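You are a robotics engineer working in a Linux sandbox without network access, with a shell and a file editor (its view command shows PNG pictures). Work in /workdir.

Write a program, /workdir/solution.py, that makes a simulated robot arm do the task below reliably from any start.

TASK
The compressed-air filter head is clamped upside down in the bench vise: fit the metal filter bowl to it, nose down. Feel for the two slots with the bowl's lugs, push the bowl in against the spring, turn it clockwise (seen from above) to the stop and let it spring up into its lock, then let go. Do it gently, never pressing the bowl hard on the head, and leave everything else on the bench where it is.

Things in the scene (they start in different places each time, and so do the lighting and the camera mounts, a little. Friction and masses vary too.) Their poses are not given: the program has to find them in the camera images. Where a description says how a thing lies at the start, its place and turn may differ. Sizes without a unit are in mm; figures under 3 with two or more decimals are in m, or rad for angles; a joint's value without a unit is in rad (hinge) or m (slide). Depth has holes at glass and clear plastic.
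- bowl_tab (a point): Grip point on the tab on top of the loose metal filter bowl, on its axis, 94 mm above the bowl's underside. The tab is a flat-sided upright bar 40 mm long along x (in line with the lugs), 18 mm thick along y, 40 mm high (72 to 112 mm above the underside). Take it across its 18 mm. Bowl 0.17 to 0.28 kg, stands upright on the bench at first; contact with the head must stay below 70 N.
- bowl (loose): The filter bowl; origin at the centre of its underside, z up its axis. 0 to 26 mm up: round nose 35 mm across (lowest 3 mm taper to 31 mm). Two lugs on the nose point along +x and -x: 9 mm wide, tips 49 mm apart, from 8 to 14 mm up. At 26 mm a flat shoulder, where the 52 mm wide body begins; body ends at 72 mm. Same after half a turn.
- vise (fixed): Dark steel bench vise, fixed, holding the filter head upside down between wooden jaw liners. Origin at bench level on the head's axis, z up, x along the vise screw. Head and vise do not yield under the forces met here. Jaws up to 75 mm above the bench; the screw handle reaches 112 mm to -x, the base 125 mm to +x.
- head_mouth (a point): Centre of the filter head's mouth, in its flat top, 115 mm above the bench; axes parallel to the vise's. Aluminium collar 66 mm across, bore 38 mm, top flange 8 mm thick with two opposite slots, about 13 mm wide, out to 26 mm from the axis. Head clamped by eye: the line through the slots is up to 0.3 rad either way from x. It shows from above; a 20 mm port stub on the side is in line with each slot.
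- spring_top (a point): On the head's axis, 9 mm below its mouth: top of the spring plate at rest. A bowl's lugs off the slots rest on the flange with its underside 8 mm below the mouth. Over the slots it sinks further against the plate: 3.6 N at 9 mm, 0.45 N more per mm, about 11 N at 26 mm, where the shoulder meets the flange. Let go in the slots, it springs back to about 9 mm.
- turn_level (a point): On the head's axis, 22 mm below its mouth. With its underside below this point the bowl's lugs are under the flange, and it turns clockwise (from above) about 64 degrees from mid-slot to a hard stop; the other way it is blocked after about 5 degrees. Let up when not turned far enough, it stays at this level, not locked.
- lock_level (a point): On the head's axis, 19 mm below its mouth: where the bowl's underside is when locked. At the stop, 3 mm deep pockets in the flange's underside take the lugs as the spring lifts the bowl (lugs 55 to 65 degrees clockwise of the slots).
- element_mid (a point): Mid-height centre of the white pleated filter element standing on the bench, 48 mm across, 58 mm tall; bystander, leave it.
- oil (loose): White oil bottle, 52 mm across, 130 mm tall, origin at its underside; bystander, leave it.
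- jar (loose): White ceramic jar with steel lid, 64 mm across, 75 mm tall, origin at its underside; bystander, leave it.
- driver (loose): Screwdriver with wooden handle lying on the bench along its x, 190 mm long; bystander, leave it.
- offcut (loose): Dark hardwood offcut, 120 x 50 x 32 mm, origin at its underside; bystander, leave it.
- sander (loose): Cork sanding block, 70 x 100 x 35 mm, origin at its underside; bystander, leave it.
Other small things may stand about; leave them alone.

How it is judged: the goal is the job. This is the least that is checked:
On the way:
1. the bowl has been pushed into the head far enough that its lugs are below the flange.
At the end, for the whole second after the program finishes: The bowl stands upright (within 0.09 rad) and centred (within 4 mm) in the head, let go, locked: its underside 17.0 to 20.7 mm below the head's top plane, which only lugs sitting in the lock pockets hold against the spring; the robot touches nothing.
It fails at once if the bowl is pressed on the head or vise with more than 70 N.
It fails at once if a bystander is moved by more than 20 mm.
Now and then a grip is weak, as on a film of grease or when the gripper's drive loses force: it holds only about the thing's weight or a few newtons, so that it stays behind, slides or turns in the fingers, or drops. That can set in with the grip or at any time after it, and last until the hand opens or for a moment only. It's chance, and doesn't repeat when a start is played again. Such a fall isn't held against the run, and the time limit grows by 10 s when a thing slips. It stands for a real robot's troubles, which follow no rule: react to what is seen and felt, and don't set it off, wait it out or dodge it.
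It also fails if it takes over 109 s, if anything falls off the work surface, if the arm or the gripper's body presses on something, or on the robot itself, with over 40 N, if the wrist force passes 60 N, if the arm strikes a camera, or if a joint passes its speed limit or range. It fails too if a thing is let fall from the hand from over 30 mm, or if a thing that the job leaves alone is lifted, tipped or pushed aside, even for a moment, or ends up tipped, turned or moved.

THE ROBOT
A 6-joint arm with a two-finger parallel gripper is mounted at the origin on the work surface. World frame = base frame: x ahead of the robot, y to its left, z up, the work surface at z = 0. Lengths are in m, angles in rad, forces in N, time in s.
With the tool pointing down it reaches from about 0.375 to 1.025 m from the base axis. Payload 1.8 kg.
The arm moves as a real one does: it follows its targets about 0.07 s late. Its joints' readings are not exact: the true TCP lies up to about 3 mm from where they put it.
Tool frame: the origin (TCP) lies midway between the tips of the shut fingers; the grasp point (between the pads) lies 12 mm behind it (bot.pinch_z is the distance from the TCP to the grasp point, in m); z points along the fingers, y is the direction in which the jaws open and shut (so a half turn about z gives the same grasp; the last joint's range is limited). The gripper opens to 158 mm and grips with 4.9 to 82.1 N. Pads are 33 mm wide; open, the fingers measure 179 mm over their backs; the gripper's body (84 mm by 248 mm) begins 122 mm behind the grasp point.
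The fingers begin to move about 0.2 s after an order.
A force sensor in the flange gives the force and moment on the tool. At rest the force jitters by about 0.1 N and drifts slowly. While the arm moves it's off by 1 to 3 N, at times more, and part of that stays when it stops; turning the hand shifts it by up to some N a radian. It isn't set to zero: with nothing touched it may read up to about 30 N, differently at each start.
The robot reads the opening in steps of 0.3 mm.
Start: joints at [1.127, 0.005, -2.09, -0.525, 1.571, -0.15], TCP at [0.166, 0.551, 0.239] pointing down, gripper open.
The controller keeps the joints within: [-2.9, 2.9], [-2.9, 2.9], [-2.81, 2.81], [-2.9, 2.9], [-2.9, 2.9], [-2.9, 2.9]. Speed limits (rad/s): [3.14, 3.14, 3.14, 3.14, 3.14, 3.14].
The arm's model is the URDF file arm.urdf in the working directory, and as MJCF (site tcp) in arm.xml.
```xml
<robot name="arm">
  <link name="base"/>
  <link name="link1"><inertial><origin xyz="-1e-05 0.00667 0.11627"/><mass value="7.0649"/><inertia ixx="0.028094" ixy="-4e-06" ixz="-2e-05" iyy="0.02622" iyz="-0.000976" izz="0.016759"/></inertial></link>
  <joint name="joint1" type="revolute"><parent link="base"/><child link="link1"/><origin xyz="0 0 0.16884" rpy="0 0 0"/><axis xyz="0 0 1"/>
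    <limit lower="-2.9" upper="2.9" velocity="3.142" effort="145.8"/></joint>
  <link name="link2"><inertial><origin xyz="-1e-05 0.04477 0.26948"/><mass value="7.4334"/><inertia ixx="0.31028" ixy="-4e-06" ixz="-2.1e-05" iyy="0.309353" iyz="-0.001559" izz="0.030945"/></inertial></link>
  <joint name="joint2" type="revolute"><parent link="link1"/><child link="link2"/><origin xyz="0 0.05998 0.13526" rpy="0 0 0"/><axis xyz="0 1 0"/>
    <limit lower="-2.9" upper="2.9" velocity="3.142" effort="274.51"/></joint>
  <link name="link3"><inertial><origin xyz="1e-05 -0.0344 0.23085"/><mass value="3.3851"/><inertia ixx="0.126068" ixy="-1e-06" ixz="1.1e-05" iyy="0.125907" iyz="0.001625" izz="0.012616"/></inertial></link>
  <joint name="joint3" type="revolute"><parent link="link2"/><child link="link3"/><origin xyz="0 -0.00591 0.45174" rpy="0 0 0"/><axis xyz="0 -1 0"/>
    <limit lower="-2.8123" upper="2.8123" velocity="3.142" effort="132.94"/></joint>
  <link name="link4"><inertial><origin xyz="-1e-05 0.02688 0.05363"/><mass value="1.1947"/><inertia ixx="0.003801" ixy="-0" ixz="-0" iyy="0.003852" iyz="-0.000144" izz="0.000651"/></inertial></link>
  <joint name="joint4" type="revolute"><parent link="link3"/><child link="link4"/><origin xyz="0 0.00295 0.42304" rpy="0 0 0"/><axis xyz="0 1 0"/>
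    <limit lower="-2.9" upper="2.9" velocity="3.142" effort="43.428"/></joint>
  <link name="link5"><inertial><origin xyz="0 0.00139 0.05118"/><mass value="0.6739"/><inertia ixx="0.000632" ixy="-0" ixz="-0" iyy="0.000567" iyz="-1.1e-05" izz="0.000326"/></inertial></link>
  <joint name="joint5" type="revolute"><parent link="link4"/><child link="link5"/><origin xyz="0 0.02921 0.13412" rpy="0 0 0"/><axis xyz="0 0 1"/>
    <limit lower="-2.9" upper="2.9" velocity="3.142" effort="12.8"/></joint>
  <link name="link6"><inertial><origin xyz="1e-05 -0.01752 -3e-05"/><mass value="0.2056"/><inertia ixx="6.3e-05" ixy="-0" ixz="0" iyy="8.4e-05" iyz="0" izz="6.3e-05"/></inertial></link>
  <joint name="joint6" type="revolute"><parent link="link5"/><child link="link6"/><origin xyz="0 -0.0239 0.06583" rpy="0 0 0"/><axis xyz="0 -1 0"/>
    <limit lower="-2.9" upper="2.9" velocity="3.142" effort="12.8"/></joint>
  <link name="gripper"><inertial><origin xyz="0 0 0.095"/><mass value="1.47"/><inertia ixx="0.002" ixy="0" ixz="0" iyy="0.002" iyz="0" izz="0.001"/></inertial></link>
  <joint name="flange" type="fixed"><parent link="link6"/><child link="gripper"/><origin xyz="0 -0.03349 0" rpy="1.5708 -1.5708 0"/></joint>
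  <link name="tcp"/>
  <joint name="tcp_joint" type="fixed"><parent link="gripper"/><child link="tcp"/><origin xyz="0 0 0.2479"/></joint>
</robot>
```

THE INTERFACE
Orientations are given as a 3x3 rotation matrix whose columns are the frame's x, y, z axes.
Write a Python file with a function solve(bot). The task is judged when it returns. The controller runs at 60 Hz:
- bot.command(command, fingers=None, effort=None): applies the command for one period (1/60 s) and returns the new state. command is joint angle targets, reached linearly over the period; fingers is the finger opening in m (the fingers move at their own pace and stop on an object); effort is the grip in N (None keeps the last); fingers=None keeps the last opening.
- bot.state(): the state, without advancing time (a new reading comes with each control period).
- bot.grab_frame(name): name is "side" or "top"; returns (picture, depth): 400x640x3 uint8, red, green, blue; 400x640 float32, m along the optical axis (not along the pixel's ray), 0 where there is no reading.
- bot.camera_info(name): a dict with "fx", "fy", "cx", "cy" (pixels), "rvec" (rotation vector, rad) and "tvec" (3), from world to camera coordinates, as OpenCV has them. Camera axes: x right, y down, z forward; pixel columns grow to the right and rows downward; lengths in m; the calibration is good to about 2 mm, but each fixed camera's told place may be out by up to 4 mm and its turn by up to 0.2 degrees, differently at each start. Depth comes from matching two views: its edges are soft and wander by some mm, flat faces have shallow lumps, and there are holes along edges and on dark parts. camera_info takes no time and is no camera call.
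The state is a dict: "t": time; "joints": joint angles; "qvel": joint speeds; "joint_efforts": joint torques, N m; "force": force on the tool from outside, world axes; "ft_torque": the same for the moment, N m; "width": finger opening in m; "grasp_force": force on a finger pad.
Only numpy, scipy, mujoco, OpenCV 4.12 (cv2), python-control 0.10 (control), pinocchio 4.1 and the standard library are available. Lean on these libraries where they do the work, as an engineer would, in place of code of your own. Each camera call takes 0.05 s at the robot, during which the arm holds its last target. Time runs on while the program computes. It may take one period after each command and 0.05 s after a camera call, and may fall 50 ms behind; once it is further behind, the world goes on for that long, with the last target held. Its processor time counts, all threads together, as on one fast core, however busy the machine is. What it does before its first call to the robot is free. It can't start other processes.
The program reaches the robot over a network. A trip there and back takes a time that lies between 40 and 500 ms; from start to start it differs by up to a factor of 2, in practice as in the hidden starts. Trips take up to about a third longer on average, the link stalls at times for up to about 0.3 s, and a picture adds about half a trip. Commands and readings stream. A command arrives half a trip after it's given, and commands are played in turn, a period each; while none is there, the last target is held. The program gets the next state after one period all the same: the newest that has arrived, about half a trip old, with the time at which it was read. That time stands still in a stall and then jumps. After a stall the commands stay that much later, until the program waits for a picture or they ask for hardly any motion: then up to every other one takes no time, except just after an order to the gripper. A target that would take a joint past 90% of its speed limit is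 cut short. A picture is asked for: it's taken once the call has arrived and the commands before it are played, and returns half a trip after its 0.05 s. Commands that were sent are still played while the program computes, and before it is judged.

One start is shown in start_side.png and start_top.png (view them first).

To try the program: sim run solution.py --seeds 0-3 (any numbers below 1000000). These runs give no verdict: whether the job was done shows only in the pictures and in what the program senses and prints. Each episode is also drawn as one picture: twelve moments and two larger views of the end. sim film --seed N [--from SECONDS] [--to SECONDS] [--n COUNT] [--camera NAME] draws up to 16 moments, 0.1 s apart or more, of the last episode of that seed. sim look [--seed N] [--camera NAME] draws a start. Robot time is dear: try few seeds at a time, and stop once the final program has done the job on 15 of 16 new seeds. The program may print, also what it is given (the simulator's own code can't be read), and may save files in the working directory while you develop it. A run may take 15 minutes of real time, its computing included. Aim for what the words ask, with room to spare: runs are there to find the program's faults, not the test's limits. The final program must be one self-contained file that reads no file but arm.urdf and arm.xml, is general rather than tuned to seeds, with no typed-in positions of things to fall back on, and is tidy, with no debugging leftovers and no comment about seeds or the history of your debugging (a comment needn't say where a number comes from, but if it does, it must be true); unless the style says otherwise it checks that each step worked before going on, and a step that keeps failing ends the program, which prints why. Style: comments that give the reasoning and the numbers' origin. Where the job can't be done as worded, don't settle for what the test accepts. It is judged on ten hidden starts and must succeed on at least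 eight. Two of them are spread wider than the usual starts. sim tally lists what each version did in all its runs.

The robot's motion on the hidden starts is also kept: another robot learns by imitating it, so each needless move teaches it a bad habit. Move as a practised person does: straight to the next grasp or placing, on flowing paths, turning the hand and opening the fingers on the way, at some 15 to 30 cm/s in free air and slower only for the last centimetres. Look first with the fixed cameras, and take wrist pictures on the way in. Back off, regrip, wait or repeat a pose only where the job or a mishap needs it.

View /workdir/start_side.png

View /workdir/start_top.png

```bash
cd /workdir; ls -la; cat arm.xml; sim --help; nproc
```

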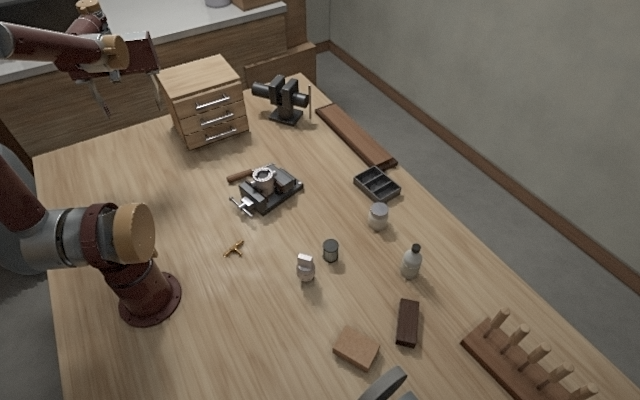

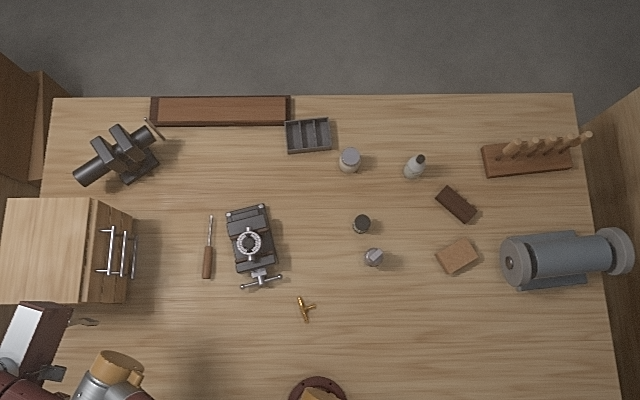

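```text
total 708
drwxr-xr-x  3 agent agent   4096 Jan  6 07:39 .
drwxr-xr-x 23 root  root    4096 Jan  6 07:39 ..
-rw-r--r--  1 agent agent   3046 Jan  1  1970 arm.urdf
-rw-r--r--  1 agent agent   2087 Jan  1  1970 arm.xml
drwxr-xr-x  2 agent agent   4096 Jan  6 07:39 pics
-rw-r--r--  1 agent agent 346033 Jan  1  1970 start_side.png
-rw-r--r--  1 agent agent 352949 Jan  1  1970 start_top.png
<mujoco model="arm">
  <compiler angle="radian" eulerseq="XYZ"/>
  <worldbody>
    <body name="link1" pos="0 0 0.16884" euler="0 0 0">
      <joint name="joint1" axis="0 0 1" range="-2.9 2.9" armature="2.21"/>
      <inertial pos="-1e-05 0.00667 0.11627" mass="7.0649" fullinertia="0.028094 0.02622 0.016759 -4e-06 -2e-05 -0.000976"/>
      <body name="link2" pos="0 0.05998 0.13526" euler="0 0 0">
        <joint name="joint2" axis="0 1 0" range="-2.9 2.9" armature="5.34"/>
        <inertial pos="-1e-05 0.04477 0.26948" mass="7.4334" fullinertia="0.31028 0.309353 0.030945 -4e-06 -2.1e-05 -0.001559"/>
        <body name="link3" pos="0 -0.00591 0.45174" euler="0 0 0">
          <joint name="joint3" axis="0 -1 0" range="-2.8123 2.8123" armature="1.81"/>
          <inertial pos="1e-05 -0.0344 0.23085" mass="3.3851" fullinertia="0.126068 0.125907 0.012616 -1e-06 1.1e-05 0.001625"/>
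          <body name="link4" pos="0 0.00295 0.42304" euler="0 0 0">
            <joint name="joint4" axis="0 1 0" range="-2.9 2.9" armature="0.324"/>
            <inertial pos="-1e-05 0.02688 0.05363" mass="1.1947" fullinertia="0.003801 0.003852 0.000651 -0 -0 -0.000144"/>
            <body name="link5" pos="0 0.02921 0.13412" euler="0 0 0">
              <joint name="joint5" axis="0 0 1" range="-2.9 2.9" armature="0.0776"/>
              <inertial pos="0 0.00139 0.05118" mass="0.6739" fullinertia="0.000632 0.000567 0.000326 -0 -0 -1.1e-05"/>
              <body name="link6" pos="0 -0.0239 0.06583" euler="0 0 0">
                <joint name="joint6" axis="0 -1 0" range="-2.9 2.9" armature="0.0645"/>
                <inertial pos="1e-05 -0.01752 -3e-05" mass="0.2056" fullinertia="6.3e-05 8.4e-05 6.3e-05 -0 0 0"/>
                <body name="gripper" pos="0 -0.03349 0" euler="1.5708 -1.5708 0">
                  <inertial pos="0 0 0.095" mass="1.47" diaginertia="0.002 0.002 0.001"/>
                  <site name="tcp" pos="0 0 0.2479"/>
                </body>
              </body>
            </body>
          </body>
        </body>
      </body>
    </body>
  </worldbody>
</mujoco>usage: sim [-h] {run,look,film,tally} ...

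positional arguments:
  {run,look,film,tally}

options:
  -h, --help            show this help message and exit
4
```

```bash
cd /workdir; sim run --help; sim look --help; sim film --help; mkdir -p data; cat > grab.py <<'E'
import numpy as np, pickle, time, os, glob
def solve(bot):
    d={'s0':bot.state(),'pinch':bot.pinch_z}
    for n in ('top','side'):
        d[n+'_info']=bot.camera_info(n)
        d[n]=[]
        for i in range(3):
            d[n].append(bot.grab_frame(n)); print(n,bot.state()['t'])
    k=len(glob.glob('/workdir/data/g*.pkl'))
    pickle.dump(d,open('/workdir/data/g%02d_%d.pkl'%(k,os.getpid()),'wb'))
    print(k,d['s0'],d['top_info'],d['side_info'],d['pinch'], [a for a in dir(bot) if a[0]!='_'])
E
sim run grab.py --seeds 0-5; ls data pics
```

```text
usage: sim run [-h] [--seeds SEEDS] [--film] program

positional arguments:
  program

options:
  -h, --help     show this help message and exit
  --seeds SEEDS
  --film
usage: sim look [-h] [--seed SEED] [--camera CAMERA]

options:
  -h, --help       show this help message and exit
  --seed SEED
  --camera CAMERA
usage: sim film [-h] [--seed SEED] [--from START] [--to STOP] [--n N]
                [--camera CAMERA]

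options:
  -h, --help       show this help message and exit
  --seed SEED
  --from START
  --to STOP
  --n N
  --camera CAMERA
seed 0: ran (4.86 s)
  peaks (forces smoothed over 0.04 s; joint_speed as a share of its limit): {'wrist_N': 0.12, 'joint_speed': 0.0}
  printed:
    top 0.3917
    top 0.925
    top 1.5167
    side 2.1417
    side 2.775
    side 3.3833
    3 {'t': 0.0, 'joints': array([ 1.12751659,  0.00551758, -2.09050018, -0.51828095,  1.57086806,
           -0.15050608]), 'qvel': array([-2.19928753e-03, -4.37957445e-04, -6.08971620e-05, -5.13628856e-04,
           -4.38826758e-03,  7.65438252e-05]), 'joint_efforts': array([ 3.39456440e-02, -3.81396495e+01,  3.10212023e+01, -5.55213021e+00,
           -1.81309568e-02,  1.64111813e-02]), 'force': array([ 2.86315284,  5.07914748, -8.48053516]), 'ft_torque': array([ 0.13044826, -0.16707662, -0.05468618]), 'grasp_force': 0.0, 'width': 0.15779} {'fx': 434.1560189266228, 'fy': 434.1560189266228, 'cx': 319.0683376325828, 'cy': 203.61884482212758, 'rvec': array([ 2.0779465 , -2.12359329,  0.24070193]), 'tvec': array([0.00695137, 0.57083304, 1.19527632])} {'fx': 382.37618575359795, 'fy': 382.37618575359795, 'cx': 315.8265859572364, 'cy': 200.24016386601227, 'rvec': array([ 2.34295703, -0.62957123,  0.24933732]), 'tvec': array([-0.49307848,  0.26937224,  1.06382494])} 0.0115 ['PlanningError', 'camera_info', 'command', 'grab_frame', 'pinch_z', 'state']
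seed 1: ran (4.08 s)
  peaks (forces smoothed over 0.04 s; joint_speed as a share of its limit): {'wrist_N': 0.12, 'joint_speed': 0.0}
  printed:
    top 0.3083
    top 0.725
    top 1.2167
    side 1.675
    side 2.2167
    side 2.65
    1 {'t': 0.0, 'joints': array([ 1.12751919,  0.00551997, -2.09050382, -0.51828354,  1.5708688 ,
           -0.15049919]), 'qvel': array([-2.77472742e-03, -3.23124492e-05,  6.18342484e-05, -2.01935017e-04,
           -2.78699796e-03,  8.02616830e-04]), 'joint_efforts': array([ 4.28487542e-02, -3.81934866e+01,  3.10415223e+01, -5.54603310e+00,
            2.72373110e-02,  3.82213662e-02]), 'force': array([ 0.63927491, -5.14428612, -2.19497397]), 'ft_torque': array([-0.04441968,  0.0253177 , -0.05146176]), 'grasp_force': 0.0, 'width': 0.15779} {'fx': 434.1560189266228, 'fy': 434.1560189266228, 'cx': 319.0683376325828, 'cy': 203.61884482212758, 'rvec': array([ 2.05457815, -2.13482645,  0.24255068]), 'tvec': array([0.0293053 , 0.56903877, 1.21683852])} {'fx': 382.37618575359795, 'fy': 382.37618575359795, 'cx': 315.8265859572364, 'cy': 200.24016386601227, 'rvec': array([ 2.33927448, -0.67242702,  0.22936514]), 'tvec': array([-0.47397979,  0.29415683,  1.06967429])} 0.0115 ['PlanningError', 'camera_info', 'command', 'grab_frame', 'pinch_z', 'state']
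seed 2: ran (4.58 s)
  peaks (forces smoothed over 0.04 s; joint_speed as a share of its limit): {'wrist_N': 0.12, 'joint_speed': 0.0}
  printed:
    top 0.375
    top 0.9167
    top 1.4583
    side 2.025
    side 2.5667
    side 3.1167
    2 {'t': 0.0, 'joints': array([ 1.1275227 ,  0.00552006, -2.09050214, -0.51828119,  1.57086596,
           -0.1504971 ]), 'qvel': array([-0.0028785 , -0.00055185,  0.00130159,  0.00013293, -0.0031902 ,
           -0.00053533]), 'joint_efforts': array([ 3.40931333e-02, -3.82296765e+01,  3.10195979e+01, -5.55294867e+00,
           -1.44056133e-02, -2.95851114e-02]), 'force': array([-0.21785975, -1.71184207, -7.35818602]), 'ft_torque': array([ 0.05662269,  0.10406296, -0.02408152]), 'grasp_force': 0.0, 'width': 0.15779} {'fx': 434.1560189266228, 'fy': 434.1560189266228, 'cx': 319.0683376325828, 'cy': 203.61884482212758, 'rvec': array([ 2.01083689, -2.19502021,  0.25814757]), 'tvec': array([0.04603055, 0.57230399, 1.22055402])} {'fx': 382.37618575359795, 'fy': 382.37618575359795, 'cx': 315.8265859572364, 'cy': 200.24016386601227, 'rvec': array([ 2.36131327, -0.66895257,  0.25719938]), 'tvec': array([-0.49633639,  0.28317497,  1.08011863])} 0.0115 ['PlanningError', 'camera_info', 'command', 'grab_frame', 'pinch_z', 'state']
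seed 3: ran (3.7 s)
  peaks (forces smoothed over 0.04 s; joint_speed as a share of its limit): {'wrist_N': 0.12, 'joint_speed': 0.0}
  printed:
    top 0.2833
    top 0.7083
    top 1.1
    side 1.5083
    side 1.9083
    side 2.2917
    0 {'t': 0.0, 'joints': array([ 1.12752017,  0.00551959, -2.09050474, -0.51828149,  1.57087231,
           -0.15050056]), 'qvel': array([-0.00301554,  0.00023677,  0.00086349,  0.00029858, -0.00385881,
           -0.00033991]), 'joint_efforts': array([-2.69248741e-04, -3.82904790e+01,  3.10103486e+01, -5.50688805e+00,
            4.96820347e-03, -5.89883377e-03]), 'force': array([2.48925938, 0.1946657 , 0.63224054]), 'ft_torque': array([-0.00291375, -0.03285909, -0.00949609]), 'grasp_force': 0.0, 'width': 0.15779} {'fx': 434.1560189266228, 'fy': 434.1560189266228, 'cx': 319.0683376325828, 'cy': 203.61884482212758, 'rvec': array([ 2.2023303 , -2.02169169,  0.21320085]), 'tvec': array([-0.02523972,  0.55337208,  1.23413928])} {'fx': 382.37618575359795, 'fy': 382.37618575359795, 'cx': 315.8265859572364, 'cy': 200.24016386601227, 'rvec': array([ 2.34331016, -0.65605434,  0.26027676]), 'tvec': array([-0.47737996,  0.27643853,  1.05201764])} 0.0115 ['PlanningError', 'camera_info', 'command', 'grab_frame', 'pinch_z', 'state']
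seed 4: ran (4.83 s)
  peaks (forces smoothed over 0.04 s; joint_speed as a share of its limit): {'wrist_N': 0.12, 'joint_speed': 0.0}
  printed:
    top 0.4083
    top 0.9917
    top 1.65
    side 2.2
    side 2.7583
    side 3.3583
    5 {'t': 0.0, 'joints': array([ 1.12751981,  0.00552008, -2.09050288, -0.5182794 ,  1.57086934,
           -0.15050074]), 'qvel': array([-2.70634906e-03,  1.80476922e-05,  5.35733830e-04, -5.38740326e-04,
           -4.07849057e-03,  2.74485521e-04]), 'joint_efforts': array([ 2.69331422e-02, -3.82615314e+01,  3.10101647e+01, -5.53666748e+00,
           -5.11223777e-02, -2.24778745e-02]), 'force': array([-6.42732269, -0.72375755, -1.83714571]), 'ft_torque': array([ 9.53305021e-05,  1.98918183e-01, -5.83923413e-02]), 'grasp_force': 0.0, 'width': 0.15779} {'fx': 434.1560189266228, 'fy': 434.1560189266228, 'cx': 319.0683376325828, 'cy': 203.61884482212758, 'rvec': array([ 2.17551484, -2.00988026,  0.24272916]), 'tvec': array([-0.03214725,  0.5711526 ,  1.22051786])} {'fx': 382.37618575359795, 'fy': 382.37618575359795, 'cx': 315.8265859572364, 'cy': 200.24016386601227, 'rvec': array([ 2.37176172, -0.58309522,  0.2172604 ]), 'tvec': array([-0.48302935,  0.25011453,  1.1090427 ])} 0.0115 ['PlanningError', 'camera_info', 'command', 'grab_frame', 'pinch_z', 'state']
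seed 5: ran (3.92 s)
  peaks (forces smoothed over 0.04 s; joint_speed as a share of its limit): {'wrist_N': 0.12, 'joint_speed': 0.0}
  printed:
    top 0.2833
    top 0.725
    top 1.1667
    side 1.6083
    side 2.05
    side 2.475
    4 {'t': 0.0, 'joints': array([ 1.12752037,  0.00551732, -2.09050355, -0.51828546,  1.57086984,
           -0.15050401]), 'qvel': array([-2.38928770e-03,  6.99213920e-04,  3.66735300e-04, -9.10010187e-04,
           -3.43795599e-03,  6.34602217e-05]), 'joint_efforts': array([ 3.09941576e-02, -3.83367782e+01,  3.09690425e+01, -5.51774448e+00,
           -6.21415578e-02,  1.91028701e-02]), 'force': array([ 0.98596456, -5.90994251, -1.2193251 ]), 'ft_torque': array([-0.36211644, -0.11271904,  0.23894563]), 'grasp_force': 0.0, 'width': 0.15779} {'fx': 434.1560189266228, 'fy': 434.1560189266228, 'cx': 319.0683376325828, 'cy': 203.61884482212758, 'rvec': array([ 2.00537686, -2.20173328,  0.24508574]), 'tvec': array([0.05032702, 0.56105858, 1.21268632])} {'fx': 382.37618575359795, 'fy': 382.37618575359795, 'cx': 315.8265859572364, 'cy': 200.24016386601227, 'rvec': array([ 2.32424347, -0.68279411,  0.23830921]), 'tvec': array([-0.46787677,  0.30608457,  1.07267257])} 0.0115 ['PlanningError', 'camera_info', 'command', 'grab_frame', 'pinch_z', 'state']
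6 run
data:
g00_919.pkl
g01_913.pkl
g02_917.pkl
g03_915.pkl
g04_1870.pkl
g05_1867.pkl

pics:
```

```bash
cd /workdir; cat > v.py <<'E'
import numpy as np,cv2,pickle,glob
fs=sorted(glob.glob('data/g*.pkl'))
D=[pickle.load(open(f,'rb')) for f in fs]
def cloud(dep,inf):
    R=cv2.Rodrigues(inf['rvec'])[0]; v,u=np.indices(dep.shape)
    P=np.stack([(u-inf['cx'])/inf['fx']*dep,(v-inf['cy'])/inf['fy']*dep,dep],-1)
    return (P-inf['tvec'])@R
if __name__=='__main__':
    rows=[]
    for d in D:
        im,dep=d['top'][0]; P=cloud(dep,d['top_info'])
        h=cv2.applyColorMap(np.clip(P[...,2]/0.14*255,0,255).astype(np.uint8),cv2.COLORMAP_TURBO); h[dep==0]=0
        rows.append(np.hstack([im[60:360,100:540,::-1],h[60:360,100:540]]))
        for n in('top','side'):
            R=cv2.Rodrigues(d[n+'_info']['rvec'])[0]; print(n,-R.T@d[n+'_info']['tvec'])
    cv2.imwrite('pics/a.png',np.hstack([np.vstack(rows[:3]),np.vstack(rows[3:])]))
E
python3 v.py
```

View /workdir/pics/a.png

```text
top [0.29401106 0.00880646 1.3203929 ]
side [ 0.14392707 -0.66336261  0.97482617]
top [0.27107251 0.00781745 1.31598575]
side [ 0.16384687 -0.67076291  0.98925198]
top [0.28074862 0.02572922 1.31906065]
side [ 0.15956701 -0.66806376  1.0106549 ]
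top [ 0.28610498 -0.00200013  1.29333836]
side [ 0.16433597 -0.68529971  0.97507399]
top [0.27998732 0.02031329 1.30733397]
side [ 0.14797232 -0.67387785  0.99358729]
top [ 0.27171843 -0.00499508  1.32024874]
side [ 0.17957249 -0.69721743  1.00373897]
```

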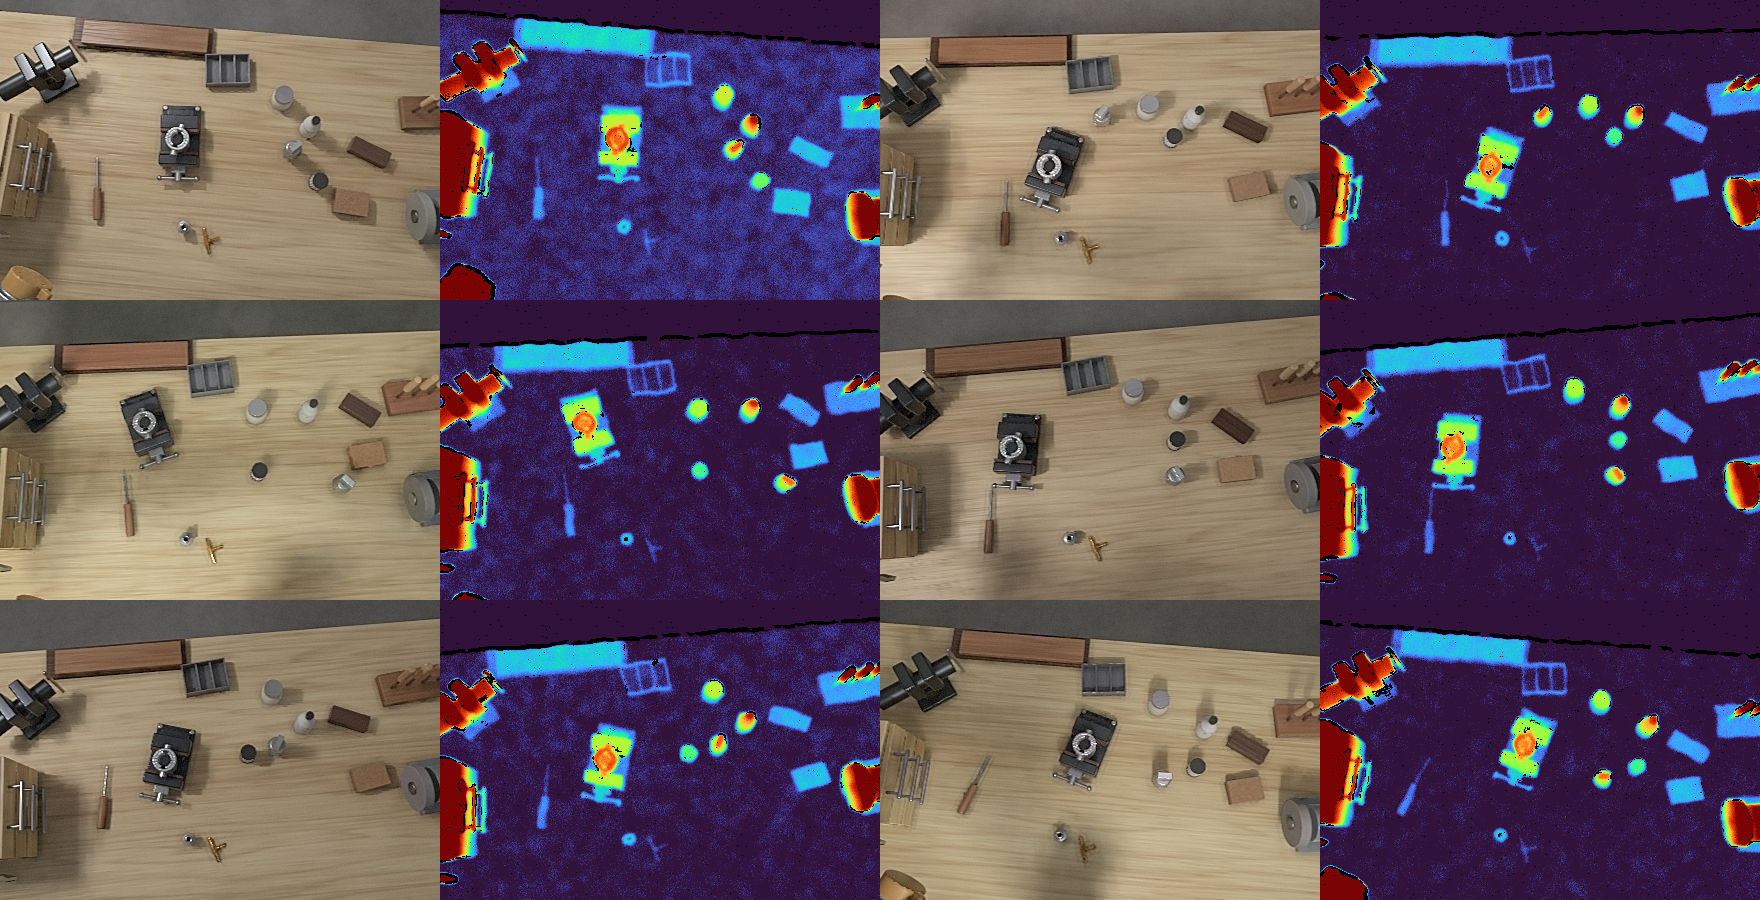

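```bash
cd /workdir; cat > v2.py <<'E'
from v import *
px=[((178,139),(293,149)),((168,166),(222,115)),((144,123),(344,183)),((130,147),(295,175)),((165,159),(277,145)),((204,144),(282,178))]
def proj(p,inf):
    R=cv2.Rodrigues(inf['rvec'])[0]; c=R@p+inf['tvec']; return np.array([c[0]/c[2]*inf['fx']+inf['cx'],c[1]/c[2]*inf['fy']+inf['cy']])
rows=[]
for d,pp in zip(D,px):
    row=[]
    P=cloud(d['top'][0][1],d['top_info'])
    for (u,v) in pp:
        u+=100;v+=60
        w=P[v-3:v+4,u-3:u+4].reshape(-1,3); w=w[(w[:,2]>.05)&(w[:,2]<.2)]; p=np.median(w,0); print(p)
        for n in('top','side'):
            a,b=np.round(proj(p,d[n+'_info'])).astype(int)
            im=np.mean([f[0] for f in d[n]],0).astype(np.uint8)[...,::-1]
            dep=d[n][0][1];Q=cloud(dep,d[n+'_info'])
            h=cv2.applyColorMap(np.clip(Q[...,2]/0.14*255,0,255).astype(np.uint8),cv2.COLORMAP_TURBO); h[dep==0]=0
            row.append(cv2.resize(im[b-22:b+22,a-22:a+22],None,fx=5,fy=5,interpolation=cv2.INTER_CUBIC))
            row.append(cv2.resize(h[b-22:b+22,a-22:a+22],None,fx=5,fy=5,interpolation=cv2.INTER_NEAREST))
    rows.append(np.hstack(row))
cv2.imwrite('pics/a.png',np.vstack(rows))
for d in D:
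  for n in('top','side'):
    a=d[n]; m=(a[0][1]>0)&(a[1][1]>0)
    print(n,np.std(a[0][0].astype(float)-a[1][0]),np.median(np.abs(a[0][1]-a[1][1])[m]))
E
python3 v2.py
```

View /workdir/pics/a.png

```text
[0.54544969 0.13943883 0.10966468]
[ 0.54523371 -0.18939761  0.10726412]
[nan nan nan]
numpy/_core/fromnumeric.py:3860: RuntimeWarning: Mean of empty slice.
  return _methods._mean(a, axis=axis, dtype=dtype,
numpy/_core/_methods.py:136: RuntimeWarning: invalid value encountered in divide
  ret = um.true_divide(
/workdir/v2.py:13: RuntimeWarning: invalid value encountered in cast
  a,b=np.round(proj(p,d[n+'_info'])).astype(int)
/workdir/v2.py:17: RuntimeWarning: overflow encountered in scalar subtract
  row.append(cv2.resize(im[b-22:b+22,a-22:a+22],None,fx=5,fy=5,interpolation=cv2.INTER_CUBIC))
Traceback (most recent call last):
  File "/workdir/v2.py", line 17, in <module>
    row.append(cv2.resize(im[b-22:b+22,a-22:a+22],None,fx=5,fy=5,interpolation=cv2.INTER_CUBIC))
               ~~~~~~~~~~^^^^^^^^^^^^^^^^^^^^^^^^^^^^^^^^^^^^^^^^^^^^^^^^^^^^^^^^^^^^^^^^^^^^^^
cv2.error: OpenCV(4.12.0) /io/opencv/modules/imgproc/src/resize.cpp:4208: error: (-215:Assertion failed) !ssize.empty() in function 'resize'
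```

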